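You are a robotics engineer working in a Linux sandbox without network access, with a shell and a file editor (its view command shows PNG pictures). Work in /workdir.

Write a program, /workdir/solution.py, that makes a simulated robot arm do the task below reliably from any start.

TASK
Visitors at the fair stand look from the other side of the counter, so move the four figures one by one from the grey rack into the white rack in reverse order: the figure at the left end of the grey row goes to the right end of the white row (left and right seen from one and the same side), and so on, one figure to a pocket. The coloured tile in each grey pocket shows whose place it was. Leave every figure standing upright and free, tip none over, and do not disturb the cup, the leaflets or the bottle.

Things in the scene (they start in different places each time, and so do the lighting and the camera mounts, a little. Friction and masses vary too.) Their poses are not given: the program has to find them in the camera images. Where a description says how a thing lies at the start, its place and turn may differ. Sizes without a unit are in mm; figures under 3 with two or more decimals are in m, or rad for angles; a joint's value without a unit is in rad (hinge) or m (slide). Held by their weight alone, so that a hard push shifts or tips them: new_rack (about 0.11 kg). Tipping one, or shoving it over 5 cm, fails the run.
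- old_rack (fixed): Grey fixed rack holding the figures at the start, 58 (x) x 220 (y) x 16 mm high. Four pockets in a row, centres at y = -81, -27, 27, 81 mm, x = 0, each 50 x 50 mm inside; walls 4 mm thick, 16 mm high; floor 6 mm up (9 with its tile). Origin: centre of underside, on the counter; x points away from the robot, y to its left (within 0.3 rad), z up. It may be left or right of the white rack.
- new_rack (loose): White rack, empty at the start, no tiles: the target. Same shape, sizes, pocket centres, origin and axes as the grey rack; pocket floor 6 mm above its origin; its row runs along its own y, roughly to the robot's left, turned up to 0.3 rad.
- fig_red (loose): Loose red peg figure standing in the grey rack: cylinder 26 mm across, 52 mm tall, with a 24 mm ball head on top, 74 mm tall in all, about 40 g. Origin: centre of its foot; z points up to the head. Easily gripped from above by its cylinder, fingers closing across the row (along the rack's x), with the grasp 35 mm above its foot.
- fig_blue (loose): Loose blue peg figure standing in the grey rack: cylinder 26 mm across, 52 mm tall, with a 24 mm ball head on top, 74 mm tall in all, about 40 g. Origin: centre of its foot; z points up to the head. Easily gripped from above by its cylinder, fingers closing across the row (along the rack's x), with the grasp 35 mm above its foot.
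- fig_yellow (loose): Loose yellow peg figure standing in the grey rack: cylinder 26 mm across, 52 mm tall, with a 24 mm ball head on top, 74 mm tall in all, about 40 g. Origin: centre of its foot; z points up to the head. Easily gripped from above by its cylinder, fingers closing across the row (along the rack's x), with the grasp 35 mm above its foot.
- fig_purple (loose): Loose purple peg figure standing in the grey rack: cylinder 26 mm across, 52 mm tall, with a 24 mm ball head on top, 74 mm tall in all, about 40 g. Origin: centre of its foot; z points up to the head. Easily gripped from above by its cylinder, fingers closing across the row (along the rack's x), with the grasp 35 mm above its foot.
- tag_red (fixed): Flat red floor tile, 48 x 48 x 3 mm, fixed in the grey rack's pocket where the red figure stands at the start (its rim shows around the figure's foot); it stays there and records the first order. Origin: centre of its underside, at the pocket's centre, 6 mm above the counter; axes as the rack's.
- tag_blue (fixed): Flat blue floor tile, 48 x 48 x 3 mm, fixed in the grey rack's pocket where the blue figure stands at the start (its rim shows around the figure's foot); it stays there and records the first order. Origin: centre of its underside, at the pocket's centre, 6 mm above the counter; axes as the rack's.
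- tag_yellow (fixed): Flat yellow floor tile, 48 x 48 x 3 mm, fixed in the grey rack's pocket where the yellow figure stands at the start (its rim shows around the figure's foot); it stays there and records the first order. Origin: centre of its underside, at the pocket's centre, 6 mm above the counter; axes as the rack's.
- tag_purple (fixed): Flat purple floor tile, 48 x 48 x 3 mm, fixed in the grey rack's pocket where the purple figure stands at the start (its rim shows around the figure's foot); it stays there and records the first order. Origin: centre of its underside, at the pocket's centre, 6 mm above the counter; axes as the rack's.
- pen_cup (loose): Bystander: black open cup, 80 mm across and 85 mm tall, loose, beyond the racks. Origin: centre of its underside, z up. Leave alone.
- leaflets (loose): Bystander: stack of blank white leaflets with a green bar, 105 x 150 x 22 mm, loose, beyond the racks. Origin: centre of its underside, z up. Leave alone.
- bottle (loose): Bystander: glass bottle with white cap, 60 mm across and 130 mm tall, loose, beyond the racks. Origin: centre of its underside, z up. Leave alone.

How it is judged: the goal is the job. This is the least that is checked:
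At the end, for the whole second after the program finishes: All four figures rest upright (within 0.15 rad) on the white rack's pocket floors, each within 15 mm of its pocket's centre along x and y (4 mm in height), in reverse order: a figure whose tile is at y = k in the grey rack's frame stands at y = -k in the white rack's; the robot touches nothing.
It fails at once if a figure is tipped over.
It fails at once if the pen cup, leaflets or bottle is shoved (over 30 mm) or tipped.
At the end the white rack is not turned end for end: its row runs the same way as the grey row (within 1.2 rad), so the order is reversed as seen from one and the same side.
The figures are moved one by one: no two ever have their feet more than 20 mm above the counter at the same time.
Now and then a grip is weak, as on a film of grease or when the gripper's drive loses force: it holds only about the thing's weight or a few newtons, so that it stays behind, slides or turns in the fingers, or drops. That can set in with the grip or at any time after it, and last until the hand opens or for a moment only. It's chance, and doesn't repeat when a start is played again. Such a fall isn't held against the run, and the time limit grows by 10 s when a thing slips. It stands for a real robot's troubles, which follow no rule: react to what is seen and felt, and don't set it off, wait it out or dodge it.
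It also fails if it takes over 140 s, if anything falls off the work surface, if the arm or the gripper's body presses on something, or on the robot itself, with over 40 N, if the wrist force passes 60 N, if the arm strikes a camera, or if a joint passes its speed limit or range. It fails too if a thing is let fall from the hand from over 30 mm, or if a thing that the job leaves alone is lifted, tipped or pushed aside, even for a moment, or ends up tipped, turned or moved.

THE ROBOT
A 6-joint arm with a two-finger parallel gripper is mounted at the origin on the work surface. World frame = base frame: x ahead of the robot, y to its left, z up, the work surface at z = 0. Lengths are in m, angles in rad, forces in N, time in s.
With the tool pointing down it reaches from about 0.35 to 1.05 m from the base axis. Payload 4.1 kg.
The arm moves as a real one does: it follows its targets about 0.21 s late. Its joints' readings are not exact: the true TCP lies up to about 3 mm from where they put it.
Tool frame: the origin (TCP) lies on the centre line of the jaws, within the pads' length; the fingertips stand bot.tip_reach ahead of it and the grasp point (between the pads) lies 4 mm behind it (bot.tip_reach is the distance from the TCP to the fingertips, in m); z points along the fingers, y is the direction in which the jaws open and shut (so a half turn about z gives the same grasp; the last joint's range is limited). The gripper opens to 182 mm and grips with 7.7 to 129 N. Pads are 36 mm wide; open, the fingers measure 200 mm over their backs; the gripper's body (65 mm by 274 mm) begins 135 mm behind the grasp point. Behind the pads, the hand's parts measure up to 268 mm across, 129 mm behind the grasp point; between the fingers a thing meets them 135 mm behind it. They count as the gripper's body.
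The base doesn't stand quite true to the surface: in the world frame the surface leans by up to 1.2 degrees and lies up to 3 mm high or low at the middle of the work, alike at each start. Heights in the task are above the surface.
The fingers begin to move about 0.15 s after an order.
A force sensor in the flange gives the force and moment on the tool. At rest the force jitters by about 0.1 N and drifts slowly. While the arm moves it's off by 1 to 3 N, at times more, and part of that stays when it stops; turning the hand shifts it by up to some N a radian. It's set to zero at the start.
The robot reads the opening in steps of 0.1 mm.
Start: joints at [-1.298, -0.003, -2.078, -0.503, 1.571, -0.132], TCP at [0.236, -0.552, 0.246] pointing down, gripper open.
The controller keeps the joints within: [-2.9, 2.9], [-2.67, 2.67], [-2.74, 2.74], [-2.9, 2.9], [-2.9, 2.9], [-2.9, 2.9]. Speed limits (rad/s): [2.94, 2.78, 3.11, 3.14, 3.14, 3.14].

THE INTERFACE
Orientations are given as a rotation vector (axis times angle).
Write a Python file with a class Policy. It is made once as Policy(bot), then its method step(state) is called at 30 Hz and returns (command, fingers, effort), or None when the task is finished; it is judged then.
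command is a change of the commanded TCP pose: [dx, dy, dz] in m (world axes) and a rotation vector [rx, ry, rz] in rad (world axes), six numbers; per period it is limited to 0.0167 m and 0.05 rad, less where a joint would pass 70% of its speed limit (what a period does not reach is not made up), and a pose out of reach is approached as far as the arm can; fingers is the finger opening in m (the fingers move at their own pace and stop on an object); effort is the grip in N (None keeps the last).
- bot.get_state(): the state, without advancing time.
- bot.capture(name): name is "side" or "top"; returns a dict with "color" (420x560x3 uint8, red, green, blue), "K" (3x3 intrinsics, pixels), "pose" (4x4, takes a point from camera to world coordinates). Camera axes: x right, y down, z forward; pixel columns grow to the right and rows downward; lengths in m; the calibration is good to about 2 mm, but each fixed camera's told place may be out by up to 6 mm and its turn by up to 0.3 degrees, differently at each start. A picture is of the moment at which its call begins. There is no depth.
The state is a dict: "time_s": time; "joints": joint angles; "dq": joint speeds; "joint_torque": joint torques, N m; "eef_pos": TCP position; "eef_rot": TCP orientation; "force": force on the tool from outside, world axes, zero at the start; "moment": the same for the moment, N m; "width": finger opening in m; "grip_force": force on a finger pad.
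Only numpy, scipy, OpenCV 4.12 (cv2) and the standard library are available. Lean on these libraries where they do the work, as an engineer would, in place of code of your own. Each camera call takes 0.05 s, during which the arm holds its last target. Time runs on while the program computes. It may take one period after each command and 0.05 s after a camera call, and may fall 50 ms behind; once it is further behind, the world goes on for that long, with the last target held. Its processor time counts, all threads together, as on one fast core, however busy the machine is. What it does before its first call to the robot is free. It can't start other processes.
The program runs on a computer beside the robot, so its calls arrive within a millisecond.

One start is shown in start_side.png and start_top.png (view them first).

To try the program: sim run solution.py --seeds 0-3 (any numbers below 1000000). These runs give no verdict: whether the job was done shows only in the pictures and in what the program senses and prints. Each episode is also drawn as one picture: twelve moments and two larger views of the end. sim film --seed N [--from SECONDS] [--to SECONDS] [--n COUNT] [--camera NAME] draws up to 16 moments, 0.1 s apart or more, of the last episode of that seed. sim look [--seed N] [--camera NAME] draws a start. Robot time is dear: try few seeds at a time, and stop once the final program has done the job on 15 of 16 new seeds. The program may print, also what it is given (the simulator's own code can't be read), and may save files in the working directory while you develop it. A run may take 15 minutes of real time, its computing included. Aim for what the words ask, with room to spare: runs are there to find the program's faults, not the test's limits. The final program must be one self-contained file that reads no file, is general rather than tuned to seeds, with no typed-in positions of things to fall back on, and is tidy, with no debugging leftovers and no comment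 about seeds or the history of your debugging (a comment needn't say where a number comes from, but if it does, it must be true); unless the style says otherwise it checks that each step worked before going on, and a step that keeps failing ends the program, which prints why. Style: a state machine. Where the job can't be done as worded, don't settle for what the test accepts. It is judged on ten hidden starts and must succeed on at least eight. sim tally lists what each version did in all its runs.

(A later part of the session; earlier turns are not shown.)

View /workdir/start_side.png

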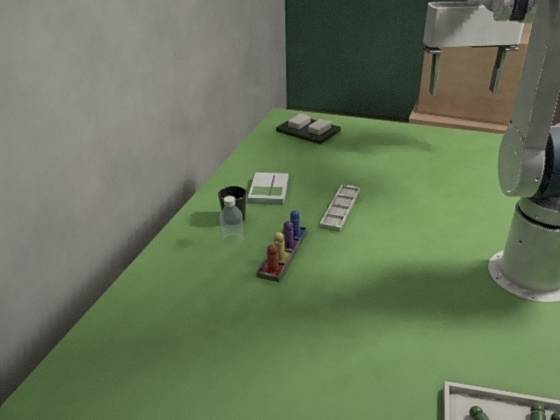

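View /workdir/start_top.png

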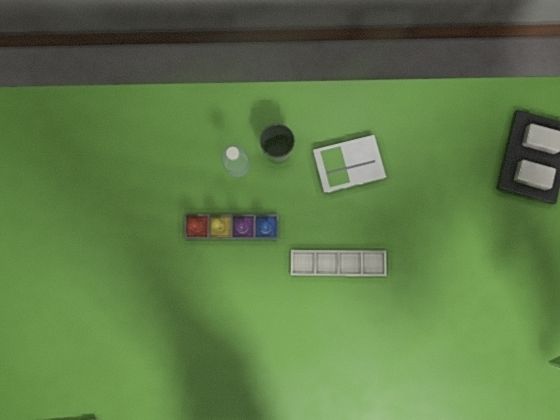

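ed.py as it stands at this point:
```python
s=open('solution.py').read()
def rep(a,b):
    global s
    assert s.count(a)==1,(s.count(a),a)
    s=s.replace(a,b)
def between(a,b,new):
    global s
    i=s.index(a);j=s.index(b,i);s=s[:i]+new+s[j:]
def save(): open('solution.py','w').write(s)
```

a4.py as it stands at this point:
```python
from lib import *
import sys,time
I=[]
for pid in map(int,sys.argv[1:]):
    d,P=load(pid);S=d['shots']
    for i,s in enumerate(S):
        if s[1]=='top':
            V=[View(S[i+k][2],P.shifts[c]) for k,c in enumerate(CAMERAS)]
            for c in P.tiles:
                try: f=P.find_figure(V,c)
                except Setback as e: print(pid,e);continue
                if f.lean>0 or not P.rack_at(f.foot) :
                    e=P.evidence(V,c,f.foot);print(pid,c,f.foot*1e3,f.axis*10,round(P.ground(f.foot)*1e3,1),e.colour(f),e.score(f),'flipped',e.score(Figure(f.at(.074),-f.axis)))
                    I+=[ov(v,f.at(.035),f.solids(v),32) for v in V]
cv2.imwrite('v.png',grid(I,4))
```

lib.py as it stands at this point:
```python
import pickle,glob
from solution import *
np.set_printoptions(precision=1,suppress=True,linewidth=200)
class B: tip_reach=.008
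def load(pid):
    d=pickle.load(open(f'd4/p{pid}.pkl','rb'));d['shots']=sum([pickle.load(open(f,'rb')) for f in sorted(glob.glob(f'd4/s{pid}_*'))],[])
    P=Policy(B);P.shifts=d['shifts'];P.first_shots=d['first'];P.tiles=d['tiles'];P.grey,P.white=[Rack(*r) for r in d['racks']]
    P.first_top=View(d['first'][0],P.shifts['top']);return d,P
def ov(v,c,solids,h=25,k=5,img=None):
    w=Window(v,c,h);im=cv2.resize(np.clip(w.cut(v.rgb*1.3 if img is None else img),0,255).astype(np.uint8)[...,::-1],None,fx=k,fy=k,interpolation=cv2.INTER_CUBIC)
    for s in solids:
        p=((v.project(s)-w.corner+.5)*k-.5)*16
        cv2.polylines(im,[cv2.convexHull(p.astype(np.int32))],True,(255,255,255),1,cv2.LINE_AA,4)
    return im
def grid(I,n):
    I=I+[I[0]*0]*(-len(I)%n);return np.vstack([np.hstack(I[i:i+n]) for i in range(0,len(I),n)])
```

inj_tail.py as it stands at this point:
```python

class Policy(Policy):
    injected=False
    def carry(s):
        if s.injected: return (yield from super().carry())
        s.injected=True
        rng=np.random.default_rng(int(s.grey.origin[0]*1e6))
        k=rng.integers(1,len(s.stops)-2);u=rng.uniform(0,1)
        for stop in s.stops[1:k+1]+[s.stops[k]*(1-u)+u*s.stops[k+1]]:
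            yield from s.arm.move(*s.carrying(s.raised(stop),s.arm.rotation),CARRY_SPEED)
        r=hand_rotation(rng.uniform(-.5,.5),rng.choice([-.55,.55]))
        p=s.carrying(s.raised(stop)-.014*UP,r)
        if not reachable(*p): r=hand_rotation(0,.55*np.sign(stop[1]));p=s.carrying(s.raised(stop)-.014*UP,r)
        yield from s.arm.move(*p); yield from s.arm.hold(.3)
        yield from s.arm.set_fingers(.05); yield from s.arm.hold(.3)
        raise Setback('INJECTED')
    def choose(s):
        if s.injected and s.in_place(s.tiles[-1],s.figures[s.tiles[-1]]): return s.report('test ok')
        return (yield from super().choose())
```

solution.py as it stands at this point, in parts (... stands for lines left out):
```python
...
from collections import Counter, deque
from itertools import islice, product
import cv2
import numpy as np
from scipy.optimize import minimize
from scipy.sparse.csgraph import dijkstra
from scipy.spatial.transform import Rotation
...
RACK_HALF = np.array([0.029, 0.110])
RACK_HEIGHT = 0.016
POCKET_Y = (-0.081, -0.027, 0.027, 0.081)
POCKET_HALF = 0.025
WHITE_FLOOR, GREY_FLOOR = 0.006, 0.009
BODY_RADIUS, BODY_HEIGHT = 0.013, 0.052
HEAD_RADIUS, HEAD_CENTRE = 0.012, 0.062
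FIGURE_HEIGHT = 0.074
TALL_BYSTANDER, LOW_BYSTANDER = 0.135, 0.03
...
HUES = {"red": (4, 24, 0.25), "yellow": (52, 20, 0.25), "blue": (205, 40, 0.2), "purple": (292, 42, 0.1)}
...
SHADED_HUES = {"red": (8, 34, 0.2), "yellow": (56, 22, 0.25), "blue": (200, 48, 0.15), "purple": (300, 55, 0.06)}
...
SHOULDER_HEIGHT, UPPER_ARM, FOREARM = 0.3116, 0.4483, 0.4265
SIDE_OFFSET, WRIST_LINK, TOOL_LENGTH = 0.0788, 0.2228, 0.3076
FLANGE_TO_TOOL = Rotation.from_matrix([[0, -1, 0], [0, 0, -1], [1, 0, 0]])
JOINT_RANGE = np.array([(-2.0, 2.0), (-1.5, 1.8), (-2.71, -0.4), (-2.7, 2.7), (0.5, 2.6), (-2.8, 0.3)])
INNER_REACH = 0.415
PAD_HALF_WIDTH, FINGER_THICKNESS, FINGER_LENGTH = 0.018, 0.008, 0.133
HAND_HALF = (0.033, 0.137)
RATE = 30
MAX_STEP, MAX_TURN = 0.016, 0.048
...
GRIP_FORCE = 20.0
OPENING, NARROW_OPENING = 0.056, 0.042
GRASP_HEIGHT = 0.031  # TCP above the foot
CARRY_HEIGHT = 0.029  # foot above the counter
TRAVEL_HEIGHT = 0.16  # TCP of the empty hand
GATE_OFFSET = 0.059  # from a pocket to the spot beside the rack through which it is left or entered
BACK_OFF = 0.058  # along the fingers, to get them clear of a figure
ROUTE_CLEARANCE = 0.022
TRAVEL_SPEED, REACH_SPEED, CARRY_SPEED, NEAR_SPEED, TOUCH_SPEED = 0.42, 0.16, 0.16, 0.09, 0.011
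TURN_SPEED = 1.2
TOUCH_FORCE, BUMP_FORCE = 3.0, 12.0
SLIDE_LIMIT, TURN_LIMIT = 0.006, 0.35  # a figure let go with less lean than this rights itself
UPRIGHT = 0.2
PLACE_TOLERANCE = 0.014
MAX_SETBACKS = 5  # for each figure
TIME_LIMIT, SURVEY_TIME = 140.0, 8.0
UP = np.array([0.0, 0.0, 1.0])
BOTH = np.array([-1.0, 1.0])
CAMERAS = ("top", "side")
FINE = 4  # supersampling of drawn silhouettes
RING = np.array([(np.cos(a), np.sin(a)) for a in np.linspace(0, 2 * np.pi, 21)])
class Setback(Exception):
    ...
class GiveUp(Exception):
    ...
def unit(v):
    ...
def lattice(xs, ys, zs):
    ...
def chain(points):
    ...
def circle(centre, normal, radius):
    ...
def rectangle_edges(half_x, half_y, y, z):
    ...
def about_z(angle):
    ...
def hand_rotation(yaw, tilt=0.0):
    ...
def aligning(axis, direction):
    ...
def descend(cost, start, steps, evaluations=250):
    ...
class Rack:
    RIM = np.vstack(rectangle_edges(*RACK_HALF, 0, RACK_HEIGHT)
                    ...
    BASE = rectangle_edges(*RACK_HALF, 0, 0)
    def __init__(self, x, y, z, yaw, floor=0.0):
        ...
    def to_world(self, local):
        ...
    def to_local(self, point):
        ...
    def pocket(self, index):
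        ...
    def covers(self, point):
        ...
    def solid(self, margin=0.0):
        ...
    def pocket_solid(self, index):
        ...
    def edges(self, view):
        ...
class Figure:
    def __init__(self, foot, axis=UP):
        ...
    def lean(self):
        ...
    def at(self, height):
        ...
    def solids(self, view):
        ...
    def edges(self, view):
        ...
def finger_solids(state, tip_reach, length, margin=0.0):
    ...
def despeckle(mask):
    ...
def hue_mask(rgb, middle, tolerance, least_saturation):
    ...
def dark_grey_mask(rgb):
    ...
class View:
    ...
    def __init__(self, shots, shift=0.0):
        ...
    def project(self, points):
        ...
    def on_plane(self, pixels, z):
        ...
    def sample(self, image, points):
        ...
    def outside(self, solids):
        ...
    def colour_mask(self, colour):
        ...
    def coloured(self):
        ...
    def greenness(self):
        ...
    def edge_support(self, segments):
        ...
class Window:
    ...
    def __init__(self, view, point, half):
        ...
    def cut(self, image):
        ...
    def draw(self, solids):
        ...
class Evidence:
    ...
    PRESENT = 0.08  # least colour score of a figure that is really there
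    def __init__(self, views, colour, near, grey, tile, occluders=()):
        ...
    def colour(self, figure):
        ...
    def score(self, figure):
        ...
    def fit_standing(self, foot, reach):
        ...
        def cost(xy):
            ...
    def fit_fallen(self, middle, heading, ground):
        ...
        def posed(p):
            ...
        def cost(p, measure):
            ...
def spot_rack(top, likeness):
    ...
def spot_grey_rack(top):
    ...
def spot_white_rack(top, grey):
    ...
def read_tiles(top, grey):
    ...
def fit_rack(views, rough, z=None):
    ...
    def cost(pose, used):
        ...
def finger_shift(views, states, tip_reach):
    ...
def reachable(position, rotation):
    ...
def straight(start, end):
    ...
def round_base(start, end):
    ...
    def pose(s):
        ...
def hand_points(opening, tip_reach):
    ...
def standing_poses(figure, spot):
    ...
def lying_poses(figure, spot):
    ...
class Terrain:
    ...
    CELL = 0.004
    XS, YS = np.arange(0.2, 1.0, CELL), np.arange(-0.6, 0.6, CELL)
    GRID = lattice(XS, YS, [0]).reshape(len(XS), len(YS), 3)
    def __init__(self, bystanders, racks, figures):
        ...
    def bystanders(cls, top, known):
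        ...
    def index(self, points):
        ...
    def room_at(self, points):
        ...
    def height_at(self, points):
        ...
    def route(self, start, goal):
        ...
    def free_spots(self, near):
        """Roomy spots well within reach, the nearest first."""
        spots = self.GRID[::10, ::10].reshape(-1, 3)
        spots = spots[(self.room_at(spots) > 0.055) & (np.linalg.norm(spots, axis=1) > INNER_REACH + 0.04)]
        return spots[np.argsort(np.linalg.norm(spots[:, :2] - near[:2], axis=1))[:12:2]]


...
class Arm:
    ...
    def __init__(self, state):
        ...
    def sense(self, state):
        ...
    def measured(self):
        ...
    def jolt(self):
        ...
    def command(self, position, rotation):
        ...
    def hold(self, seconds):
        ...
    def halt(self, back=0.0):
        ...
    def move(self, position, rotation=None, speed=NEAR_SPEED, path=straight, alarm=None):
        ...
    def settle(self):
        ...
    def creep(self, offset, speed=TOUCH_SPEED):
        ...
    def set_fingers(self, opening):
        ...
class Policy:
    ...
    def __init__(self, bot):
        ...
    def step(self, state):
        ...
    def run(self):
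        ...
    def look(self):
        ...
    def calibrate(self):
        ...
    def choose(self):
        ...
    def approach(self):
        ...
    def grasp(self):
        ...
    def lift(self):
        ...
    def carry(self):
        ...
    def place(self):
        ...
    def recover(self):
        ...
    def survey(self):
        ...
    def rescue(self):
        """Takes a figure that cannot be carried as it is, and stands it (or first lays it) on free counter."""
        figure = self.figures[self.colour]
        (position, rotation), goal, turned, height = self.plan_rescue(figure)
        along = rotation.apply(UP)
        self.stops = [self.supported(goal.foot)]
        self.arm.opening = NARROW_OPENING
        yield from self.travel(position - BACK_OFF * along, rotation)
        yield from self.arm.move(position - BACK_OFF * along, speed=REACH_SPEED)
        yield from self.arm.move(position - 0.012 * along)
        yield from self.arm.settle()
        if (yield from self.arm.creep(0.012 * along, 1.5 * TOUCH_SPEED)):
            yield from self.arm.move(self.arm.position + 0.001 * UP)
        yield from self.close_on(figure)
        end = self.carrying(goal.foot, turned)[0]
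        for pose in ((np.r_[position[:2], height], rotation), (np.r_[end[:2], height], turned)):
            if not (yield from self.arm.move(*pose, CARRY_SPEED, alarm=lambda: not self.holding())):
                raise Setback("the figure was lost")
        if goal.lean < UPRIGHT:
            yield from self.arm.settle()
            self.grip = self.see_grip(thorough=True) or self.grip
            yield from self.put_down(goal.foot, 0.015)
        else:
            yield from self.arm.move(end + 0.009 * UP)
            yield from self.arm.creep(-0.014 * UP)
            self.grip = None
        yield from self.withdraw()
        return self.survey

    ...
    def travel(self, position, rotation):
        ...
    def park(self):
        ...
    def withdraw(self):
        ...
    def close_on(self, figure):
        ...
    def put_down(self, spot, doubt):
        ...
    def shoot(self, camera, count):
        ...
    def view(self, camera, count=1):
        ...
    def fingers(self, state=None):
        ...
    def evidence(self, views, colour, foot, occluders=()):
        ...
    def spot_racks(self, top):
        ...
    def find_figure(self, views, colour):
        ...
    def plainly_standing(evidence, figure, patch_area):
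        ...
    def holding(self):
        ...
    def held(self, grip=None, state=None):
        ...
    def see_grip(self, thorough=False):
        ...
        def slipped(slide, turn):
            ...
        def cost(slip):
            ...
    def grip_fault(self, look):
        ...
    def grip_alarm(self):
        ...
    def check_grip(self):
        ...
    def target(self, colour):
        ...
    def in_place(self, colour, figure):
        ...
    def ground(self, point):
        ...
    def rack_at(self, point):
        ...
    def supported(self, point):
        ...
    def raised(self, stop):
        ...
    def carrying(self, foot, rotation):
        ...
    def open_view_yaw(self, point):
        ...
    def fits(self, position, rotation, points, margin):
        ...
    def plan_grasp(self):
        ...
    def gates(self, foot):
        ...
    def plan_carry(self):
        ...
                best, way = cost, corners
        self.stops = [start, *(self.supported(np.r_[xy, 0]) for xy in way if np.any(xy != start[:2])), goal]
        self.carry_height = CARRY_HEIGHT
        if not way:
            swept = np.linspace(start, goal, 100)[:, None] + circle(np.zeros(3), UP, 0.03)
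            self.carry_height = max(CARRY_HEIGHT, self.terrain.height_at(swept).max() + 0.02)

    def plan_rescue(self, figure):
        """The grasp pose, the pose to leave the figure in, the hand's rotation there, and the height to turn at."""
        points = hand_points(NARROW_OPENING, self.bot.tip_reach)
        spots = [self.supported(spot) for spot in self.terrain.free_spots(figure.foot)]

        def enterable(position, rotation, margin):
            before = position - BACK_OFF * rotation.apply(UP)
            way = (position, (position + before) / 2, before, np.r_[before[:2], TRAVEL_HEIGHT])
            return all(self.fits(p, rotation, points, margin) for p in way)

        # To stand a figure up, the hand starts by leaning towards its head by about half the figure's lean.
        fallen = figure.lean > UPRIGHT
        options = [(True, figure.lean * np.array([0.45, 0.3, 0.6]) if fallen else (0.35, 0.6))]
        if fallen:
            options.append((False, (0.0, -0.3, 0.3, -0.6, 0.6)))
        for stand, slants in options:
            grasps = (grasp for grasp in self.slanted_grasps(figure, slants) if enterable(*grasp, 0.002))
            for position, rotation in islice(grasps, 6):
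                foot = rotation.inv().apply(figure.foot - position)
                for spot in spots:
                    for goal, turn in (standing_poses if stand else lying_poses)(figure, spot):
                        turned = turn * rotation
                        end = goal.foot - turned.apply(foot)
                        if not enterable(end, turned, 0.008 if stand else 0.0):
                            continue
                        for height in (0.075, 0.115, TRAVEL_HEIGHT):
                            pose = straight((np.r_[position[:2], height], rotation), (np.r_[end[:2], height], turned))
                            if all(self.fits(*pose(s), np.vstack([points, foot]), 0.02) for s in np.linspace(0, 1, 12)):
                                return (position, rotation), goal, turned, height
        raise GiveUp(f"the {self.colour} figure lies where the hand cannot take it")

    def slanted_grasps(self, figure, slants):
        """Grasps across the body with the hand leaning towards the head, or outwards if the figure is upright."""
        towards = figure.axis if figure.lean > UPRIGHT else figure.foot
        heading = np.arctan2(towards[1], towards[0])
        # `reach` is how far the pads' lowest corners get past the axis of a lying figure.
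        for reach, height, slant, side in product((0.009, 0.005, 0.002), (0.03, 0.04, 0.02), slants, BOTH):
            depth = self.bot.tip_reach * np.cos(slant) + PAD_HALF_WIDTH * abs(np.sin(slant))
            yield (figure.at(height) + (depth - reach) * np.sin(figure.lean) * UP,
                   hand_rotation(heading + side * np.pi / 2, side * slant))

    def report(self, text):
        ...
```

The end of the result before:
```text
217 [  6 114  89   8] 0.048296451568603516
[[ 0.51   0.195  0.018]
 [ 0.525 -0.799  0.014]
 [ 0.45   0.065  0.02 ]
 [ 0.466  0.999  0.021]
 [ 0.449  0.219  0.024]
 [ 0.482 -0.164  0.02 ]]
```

```bash
cd /workdir; python3 - <<'E'
from ed import *
between('    def plan_rescue(','    def slanted_grasps','''    def plan_rescue(self, figure, stand):
        """A way to stand the figure up, or else to lay it where it can be stood up next; None if there is none.

        It gives the grasp pose, the figure's new pose, the hand's rotation there, and the height to turn at.
        """
        points = hand_points(NARROW_OPENING, self.bot.tip_reach)

        def enterable(position, rotation, margin):
            before = position - BACK_OFF * rotation.apply(UP)
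            way = (position, (position + before) / 2, before, np.r_[before[:2], TRAVEL_HEIGHT])
            return all(self.fits(p, rotation, points, margin) for p in way)

        def turning_height(start, end, foot):
            for height in (0.075, 0.115, TRAVEL_HEIGHT):
                pose = straight(*((np.r_[p[:2], height], r) for p, r in (start, end)))
                if all(self.fits(*pose(s), np.vstack([points, foot]), 0.02) for s in np.linspace(0, 1, 12)):
                    return height
            return None

        if not stand:
            slants = (0.0, -0.3, 0.3, -0.6, 0.6)
        elif figure.lean > UPRIGHT:
            # The hand starts by leaning towards the head, and ends by leaning about as far the other way.
            slants = figure.lean * np.array([0.45, 0.33, 0.6, 0.25])
        else:
            slants = (0.35, 0.6)
        grasps = (grasp for grasp in self.slanted_grasps(figure, slants) if enterable(*grasp, 0.002))
        endings = [ending for spot in self.terrain.free_spots(figure.foot)
                   for ending in (standing_poses if stand else lying_poses)(figure, self.supported(spot))]
        for (position, rotation), (goal, turn) in product(islice(grasps, 6), endings):
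            foot, turned = rotation.inv().apply(figure.foot - position), turn * rotation
            end = goal.foot - turned.apply(foot)
            if enterable(end, turned, 0.008 if stand else 0.0):
                height = turning_height((position, rotation), (end, turned), foot)
                if height and (stand or self.plan_rescue(goal, stand=True)):
                    return (position, rotation), goal, turned, height
        return None

''')
rep('''        (position, rotation), goal, turned, height = self.plan_rescue(figure)
''','''        plan = self.plan_rescue(figure, stand=True) or self.plan_rescue(figure, stand=False)
        if plan is None:
            raise GiveUp(f"the {self.colour} figure lies where the hand cannot take it")
        (position, rotation), goal, turned, height = plan
''')
rep("axis=1))[:12:2]]","axis=1))[:24]]")
save()
s=open('dev_tail.py').read()
s=s[:s.index("    def plan_rescue")]+'''    def plan_rescue(s,f,stand):
        r=super().plan_rescue(f,stand)
        if r and f is s.figures[s.colour]: s.report('plan %s z %s spot %s z %s h %s'%(np.round(r[0][0]*1e3),r[0][1].apply(UP).round(2),(np.round(r[1].foot*1e3),r[1].axis.round(1)),r[2].apply(UP).round(2),r[3]))
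        return r
'''
open('dev_tail.py','w').write(s)
s=open('t6.py').read()
i=s.index("try:\n");j=s.index("            T.append")
s=s[:i]+"ok=1 if P.plan_rescue(g,True) else 2 if P.plan_rescue(g,False) else 0\n"+s[j:]
open('t6.py','w').write(s)
s=open('inj_tail.py').read()
i=s.index("        r=hand_rotation");j=s.index("        yield from s.arm.move(*p)")
s=s[:i]+'''        for _ in range(50):
            r=hand_rotation(rng.uniform(-2,-1),rng.choice([-.5,.5]));p=s.carrying(s.raised(stop)-.016*UP,r)
            if reachable(*p) and s.fits(*p,hand_points(.05,.008),0) and (r.apply(UP)[0]>0 or _>30): break
        else: r=hand_rotation(0,.55*np.sign(stop[1]));p=s.carrying(s.raised(stop)-.014*UP,r)
'''+s[j:]
s=s.replace("rng.integers(1,len(s.stops)-2)","rng.integers(1,max(2,len(s.stops)-2))")
open('inj_tail.py','w').write(s)
E
python3 t6.py;cat solution.py dev_tail.py inj_tail.py > inj.py; sim run inj.py --seeds 9,12,14,23 | grep -v -e printed -e final
```

```text
217 [  6 126  85] 0.13559508323669434
[[ 0.51   0.195  0.018]
 [ 0.525 -0.799  0.014]
 [ 0.45   0.065  0.02 ]
 [ 0.466  0.999  0.021]
 [ 0.449  0.219  0.024]
 [ 0.482 -0.164  0.02 ]]
seed 9: ran (69.25 s, 2.5 s of it while the program computed)
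  peaks (forces smoothed over 0.04 s; joint_speed as a share of its limit): {'wrist_N': 21.03, 'joint_speed': 0.49}
    [ 20.2 s] blue: carry: INJECTED
    [ 23.1 s] blue: blue at [ 535. -114.   36.] axis [-0.97 -0.   -0.24]
    [ 23.1 s] blue: plan [ 506. -114.   28.] z [ 0.  0. -1.] spot (array([ 614., -206.,   12.]), array([-0.4, -0.9,  0. ])) z [-0.09 -0.22 -0.97] h 0.075
    [ 37.3 s] blue: blue at [ 613. -204.   12.] axis [-0.35 -0.94 -0.  ]
    [ 37.3 s] blue: plan [ 603. -232.   20.] z [ 0.23  0.61 -0.76] spot (array([ 600., -240.,   -1.]), array([0., 0., 1.])) z [-0.75  0.14 -0.65] h 0.075
    [ 47.4 s] blue: thorough (2.5, 0.0)
    [ 50.6 s] blue: rescue: the hand bumped into something
    [ 53.7 s] blue: blue at [ 603. -242.   -1.] axis [0. 0. 1.]
    [ 68.0 s] blue: test ok
    pid 1327 minw 25.5 ming 0.0 slide {0.0: 14, 2.5: 1} mincol 0.50 unseen 0 miss [2.2, -0.1]
seed 12: ran (71.8 s, 2.28 s of it while the program computed)
  peaks (forces smoothed over 0.04 s; joint_speed as a share of its limit): {'wrist_N': 16.24, 'joint_speed': 0.63}
    [ 18.2 s] purple: carry: INJECTED
    [ 21.8 s] purple: purple at [540. 123.  13.] axis [-0.85  0.39  0.36]
    [ 21.8 s] purple: plan [514. 135.  28.] z [ 0.27 -0.13 -0.96] spot (array([560., 120.,   2.]), array([0., 0., 1.])) z [ 0.21  0.76 -0.62] h 0.075
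    [ 33.5 s] purple: thorough (7.5, 0.0)
    [ 38.6 s] purple: purple at [560. 121.  15.] axis [0.01 1.   0.  ]
    [ 38.6 s] purple: plan [560. 161.  24.] z [-0.01 -0.65 -0.76] spot (array([560., 120.,   2.]), array([0., 0., 1.])) z [ 0.01  0.76 -0.65] h 0.075
    [ 48.0 s] purple: thorough (0.0, 0.01)
    [ 54.7 s] purple: purple at [561. 116.   2.] axis [0. 0. 1.]
    [ 70.5 s] purple: test ok
    pid 1329 minw 24.0 ming 0.0 slide {0.0: 25, 7.5: 1, 2.5: 1} mincol 0.23 unseen 0 miss [16.7, 1.2, 0.7]
seed 14: ran (69.61 s, 2.54 s of it while the program computed)
  peaks (forces smoothed over 0.04 s; joint_speed as a share of its limit): {'wrist_N': 16.25, 'joint_speed': 0.38}
    [ 20.3 s] purple: carry: INJECTED
    [ 23.3 s] purple: purple at [ 544. -125.   13.] axis [-0.99 -0.12 -0.  ]
    [ 23.3 s] purple: plan [ 514. -128.   12.] z [ 0.  0. -1.] spot (array([528., -84.,  13.]), array([-0.2, -1. ,  0. ])) z [ 0.  0. -1.] h 0.075
    [ 34.1 s] purple: rescue: the hand bumped into something
    [ 37.9 s] purple: purple at [528. -88.  13.] axis [-0.2  -0.98 -0.  ]
    [ 37.9 s] purple: plan [ 522. -117.   22.] z [ 0.13  0.64 -0.76] spot (array([520., -80.,   0.]), array([0., 0., 1.])) z [-0.15 -0.74 -0.65] h 0.075
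    [ 47.2 s] purple: thorough None
    [ 53.5 s] purple: purple at [522. -81.   0.] axis [0. 0. 1.]
    [ 68.2 s] purple: test ok
    pid 1333 minw 25.5 ming 0.0 slide {0.0: 21} mincol 0.29 unseen 1 miss [5.6, 0.7]
seed 23: ran (65.62 s, 3.25 s of it while the program computed)
  peaks (forces smoothed over 0.04 s; joint_speed as a share of its limit): {'wrist_N': 19.33, 'joint_speed': 0.69}
    [ 17.6 s] blue: carry: INJECTED
    [ 20.7 s] blue: blue at [524. -55.   1.] axis [0. 0. 1.]
    [ 26.7 s] blue: grasp: the fingers closed to 31 mm, not on the figure
    [ 31.0 s] blue: survey: the blue figure is not seen
    [ 31.0 s] blue: blue at [527. -48.  44.] axis [ 0.73 -0.56 -0.39]
    [ 31.0 s] blue: plan [556. -71.  40.] z [-0.48  0.37 -0.8 ] spot (array([ 440., -320.,    0.]), array([0., 0., 1.])) z [ 0.71  0.66 -0.25] h 0.16
    [ 42.4 s] blue: thorough (0.0, 0.0)
    [ 46.3 s] blue: rescue: the hand bumped into something
    [ 49.9 s] blue: blue at [ 448. -311.    0.] axis [0. 0. 1.]
    [ 64.3 s] blue: test ok
    pid 1332 minw 24.4 ming 0.0 slide {2.5: 2, 0.0: 18} mincol 0.29 unseen 0 miss [2.7, -0.8]
seed 9 drawn, picture: /workdir/pics/film_69_9.png
seed 12 drawn, picture: /workdir/pics/film_69_12.png
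seed 14 drawn, picture: /workdir/pics/film_69_14.png
seed 23 drawn, picture: /workdir/pics/film_69_23.png
4 run
```

```bash
cd /workdir; python3 a4.py 1327 1329 1333 1332; python3 - <<'E'
from lib import *
for pid,t0 in((1327,50.6),(1333,34.1),(1332,46.3)):
    d,P=load(pid);print(pid)
    for st,p,c,g,j in d['log'][::2]:
        if t0-1.6<st['time_s']<t0: print(round(st['time_s'],2),st['eef_pos']*1e3,(st['eef_pos']-p)*1e3,st['force'],round(st['width']*1e3,1),round(j,1))
E
```

View /workdir/v.png

```text
1327 blue [ 534.7 -114.1   35.6] [-9.7 -0.  -2.4] -1.0 0.8379087888841177 1.003577606001743 flipped 0.9216095700861155
1327 blue [ 613.1 -203.9   11.7] [-3.5 -9.4 -0. ] -1.3 0.750651984593484 0.9285417368290301 flipped 0.8422846524124126
1327 blue [ 602.5 -242.5   -1.3] [ 0.  0. 10.] -1.3 0.5485526077478162 0.8765986280270929 flipped 0.8114026240404155
1329 purple [539.7 122.9  13.2] [-8.5  3.9  3.6] 2.5 0.7090485016204675 0.8856170681496139 flipped 0.8086980938597312
1329 purple [559.7 121.4  15.4] [ 0.1 10.   0. ] 2.4 0.7366373873292567 0.954028961073075 flipped 0.8559530111156279
1329 purple [560.5 116.2   2.4] [ 0.  0. 10.] 2.4 0.4741526691064806 0.8606514618089206 flipped 0.7471181248247517
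1333 purple [ 543.8 -124.8   12.6] [-9.9 -1.2 -0. ] -0.4 0.6648849165287731 0.8569551268573525 flipped 0.7857037273756738
1333 purple [528.1 -87.5  13.1] [-2.  -9.8 -0. ] 0.1 0.5874682453556659 0.8203300495546747 flipped 0.7080165158381441
1333 purple [521.8 -81.    0.2] [ 0.  0. 10.] 0.2 0.3607791347684025 0.7740333089869329 flipped 0.723072210972945
1332 blue [523.8 -55.2   1.4] [ 0.  0. 10.] 1.4 0.08961356951328947 0.5318186515303021 flipped 0.4844472381985186
1332 the blue figure is not seen
1332 blue [526.7 -48.4  44.3] [ 7.3 -5.6 -3.9] 1.5 0.11996366564162396 0.5642270899385401 flipped 0.49350479777464384
1332 blue [ 448.2 -311.3    0. ] [ 0.  0. 10.] 0.0 0.5262628981266441 0.8646988906337196 flipped 0.7921169506647763
1327
49.06 [ 610.9 -242.5   38.7] [ 1.6 -0.7  3.2] [-0.9  1.2 -1.4] 25.5 0.8
49.12 [ 610.9 -242.5   38. ] [ 1.6 -0.7  3.1] [-0.6  1.5 -1.6] 25.5 0.6
49.19 [ 610.9 -242.5   37.3] [ 1.6 -0.7  3.1] [-0.8  1.7 -1.9] 25.5 0.4
49.26 [ 610.9 -242.5   36.6] [ 1.6 -0.7  3.1] [-0.8  1.6 -1.9] 25.5 0.7
49.33 [ 610.9 -242.5   35.8] [ 1.6 -0.7  3.1] [-0.7  1.8 -1.7] 25.5 0.7
49.39 [ 610.9 -242.5   35.1] [ 1.6 -0.7  3.1] [-1.4  1.6 -1.8] 25.5 0.9
49.46 [ 610.9 -242.5   34.4] [ 1.6 -0.7  3.1] [-1.2  1.9 -2. ] 25.5 0.6
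49.52 [ 610.9 -242.5   33.7] [ 0.   0.  -0.5] [-0.6  2.4  4.8] 25.5 6.8
49.59 [ 610.9 -242.7   33.6] [-0.  -0.2 -0.6] [ 0.5  3.2 13.4] 25.5 15.6
49.66 [ 610.9 -242.7   33.6] [-0.  -0.2 -0.6] [ 0.6  3.1 13.1] 25.5 15.2
49.73 [ 610.9 -242.7   33.6] [-0.  -0.2 -0.6] [ 0.5  2.8 13.4] 25.5 15.5
49.79 [ 610.9 -242.7   33.6] [-0.  -0.2 -0.6] [ 0.6  3.2 13.3] 25.5 15.7
49.86 [ 610.9 -242.7   33.6] [-0.  -0.2 -0.6] [ 0.6  3.2 13.6] 25.5 1.7
49.92 [ 610.9 -242.7   33.6] [-0.  -0.2 -0.6] [ 0.5  3.2 13.3] 25.5 0.2
49.99 [ 610.9 -242.7   33.6] [-0.  -0.2 -0.6] [ 0.4  3.  13.1] 25.5 0.3
50.06 [ 610.7 -242.8   33.3] [-0.2 -0.3 -0.9] [-0.8  1.6 -1.1] 31.0 14.5
50.12 [ 610.5 -242.7   32.7] [-0.4 -0.2 -1.5] [-0.8  1.6 -1.3] 39.2 14.8
50.19 [ 610.3 -242.7   32.3] [-0.6 -0.2 -1.9] [-1.   1.5 -1.4] 41.3 15.0
50.26 [ 610.2 -242.7   32.2] [0. 0. 0.] [-1.1  1.7 -1.4] 41.9 14.8
50.33 [ 610.7 -242.9   32.4] [ 0.5 -0.2  0.2] [-1.3  1.7 -1.6] 42.0 2.3
50.39 [ 611.6 -243.3   32.7] [ 1.4 -0.6  0.5] [-0.5  1.6 -1.2] 42.0 0.8
50.46 [ 612.2 -243.5   32.7] [ 2.  -0.9  0.6] [-0.8  1.7 -1.4] 42.0 0.3
50.52 [ 612.  -243.4   32.7] [ 1.7 -0.8  0.5] [-1.1  1.8 -1.8] 42.0 0.6
50.59 [ 611.8 -243.3   32.6] [ 1.5 -0.7  0.4] [-1.   1.9 -1.8] 42.0 0.6
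1333
32.57 [ 522.  -113.2   17.9] [ 0.4 -0.2  3.5] [ 0.4  0.9 -0.9] 25.6 0.3
32.63 [ 522.  -113.2   17.1] [ 0.3 -0.2  3.4] [-0.   0.8 -0.9] 25.6 0.6
32.7 [ 521.9 -113.2   16.3] [ 0.3 -0.2  3.3] [ 0.5  0.9 -0.8] 25.6 0.5
32.77 [ 521.9 -113.2   15.5] [ 0.3 -0.2  3.3] [ 0.2  0.8 -0.9] 25.6 0.2
32.83 [ 521.9 -113.2   14.8] [ 0.3 -0.2  3.3] [ 0.4  0.9 -1.3] 25.6 0.5
32.9 [ 521.9 -113.2   14.1] [ 0.3 -0.2  3.3] [ 0.5  0.7 -0.9] 25.6 0.6
32.97 [ 521.9 -113.2   13.3] [ 0.2 -0.2  3.3] [ 0.9  0.4 -0.8] 25.6 0.8
33.03 [ 521.9 -113.2   12.6] [ 0.3 -0.2  3.3] [-0.1  0.5  1.9] 25.6 3.1
33.1 [ 522.5 -113.4   12.5] [ 0.4 -0.1 -0.5] [-1.4  1.5 13.2] 25.6 14.7
33.17 [ 522.8 -113.5   12.5] [ 0.6 -0.2 -0.5] [-1.2  1.4 15.2] 25.6 16.7
33.23 [ 522.8 -113.5   12.5] [ 0.6 -0.2 -0.5] [-1.2  1.6 15.6] 25.6 16.8
33.3 [ 522.9 -113.5   12.5] [ 0.7 -0.2 -0.5] [ 0.2  1.  14.6] 25.6 15.7
33.37 [ 522.9 -113.5   12.5] [ 0.7 -0.2 -0.5] [ 0.2  0.8 14.3] 25.6 4.9
33.43 [ 522.9 -113.5   12.5] [ 0.7 -0.2 -0.5] [ 0.1  0.8 14.2] 25.6 4.1
33.5 [ 522.9 -113.5   12.5] [ 0.7 -0.2 -0.5] [ 0.5  1.1 14.3] 25.6 2.0
33.57 [ 522.7 -113.5   12.3] [ 0.5 -0.2 -0.7] [ 0.2  0.4 -0.7] 26.6 16.4
33.63 [ 522.6 -113.4   12.3] [ 0.4 -0.2 -0.7] [ 0.1  1.  -2. ] 36.4 16.3
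33.7 [ 522.7 -113.5   12.4] [ 0.5 -0.2 -0.7] [1.2 0.4 0.2] 40.6 14.2
33.77 [ 522.1 -113.2   11.9] [0. 0. 0.] [ 0.6  0.6 -1. ] 41.6 15.3
33.83 [ 521.9 -113.2   12.1] [-0.2  0.1  0.2] [-0.1  0.5 -0.6] 41.9 14.8
33.9 [ 522.1 -113.1   12.6] [0.  0.1 0.6] [ 0.  -0.2 -0.2] 42.0 2.7
33.97 [ 522.3 -112.8   12.7] [0.2 0.5 0.7] [ 0.3  0.6 -0.5] 42.0 0.2
34.03 [ 522.3 -112.8   12.7] [0.2 0.5 0.7] [-0.1  0.6 -0.1] 42.0 0.9
1332
44.74 [ 431.7 -327.7   44.2] [-0.  -0.   2.5] [-6.   2.5  0.3] 24.6 0.7
44.81 [ 431.7 -327.6   43.5] [-0.   0.   2.4] [-5.6  2.6  0.5] 24.6 0.8
44.88 [ 431.7 -327.6   42.7] [-0.   0.   2.4] [-6.5  2.3  0.5] 24.6 0.3
44.94 [ 431.7 -327.6   42. ] [-0.   0.   2.4] [-6.3  2.4  0.5] 24.6 0.2
45.01 [ 431.7 -327.6   41.3] [-0.   0.   2.4] [-6.1  2.1  0.8] 24.6 0.9
45.08 [ 431.7 -327.6   40.6] [-0.1  0.   2.4] [-6.4  2.6  0.8] 24.6 0.7
45.14 [ 431.7 -327.6   39.8] [-0.1  0.   2.4] [-6.   2.   0.6] 24.6 0.1
45.21 [ 431.7 -327.6   39.1] [-0.   0.   2.4] [-6.   1.9  2.9] 24.6 2.4
45.27 [ 431.8 -327.7   38.6] [ 0.  -0.  -0.7] [-7.3  2.  18.6] 24.6 17.8
45.34 [ 431.8 -327.7   38.4] [ 0.  -0.  -0.9] [-7.   1.5 20.3] 24.6 19.5
45.41 [ 431.8 -327.7   38.4] [ 0.1 -0.  -0.9] [-6.8  1.6 20.4] 24.6 19.8
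45.48 [ 431.8 -327.7   38.4] [ 0.  -0.  -0.9] [-6.9  1.7 20.4] 24.6 19.4
45.54 [ 431.8 -327.7   38.4] [ 0.1 -0.  -0.9] [-6.9  1.7 20.4] 24.6 9.6
45.61 [ 431.8 -327.7   38.4] [ 0.1 -0.  -0.9] [-7.1  1.7 20.4] 24.6 1.4
45.67 [ 431.8 -327.7   38.4] [ 0.1 -0.  -0.9] [-7.1  1.7 20.2] 24.6 0.2
45.74 [ 431.7 -327.5   38.3] [-0.1  0.1 -1.1] [-7.2  2.4  0.6] 25.5 19.8
45.81 [ 431.6 -327.4   38.3] [-0.1  0.2 -1.1] [-6.2  4.  -0.1] 35.7 20.8
45.88 [ 431.6 -327.5   38.3] [-0.1  0.2 -1.1] [-6.1  3.   0.9] 40.5 19.7
45.94 [ 431.7 -327.5   38.3] [ 0.4  0.6 -1.2] [-6.2  1.9  1.2] 41.6 19.1
46.01 [ 431.7 -327.5   38.3] [ 0. -0.  0.] [-6.2  2.2  1. ] 41.9 19.3
46.08 [ 431.6 -327.5   38.3] [ 0. -0.  0.] [-6.3  2.4  1. ] 42.0 0.9
46.14 [ 431.6 -327.5   38.3] [ 0. -0.  0.] [-6.4  2.4  1. ] 42.0 1.3
46.21 [ 431.6 -327.5   38.3] [ 0. -0.  0.] [-6.1  2.5  1. ] 42.0 0.3
46.27 [ 431.6 -327.5   38.3] [ 0. -0.  0.] [-6.3  2.3  1. ] 42.0 0.5
```

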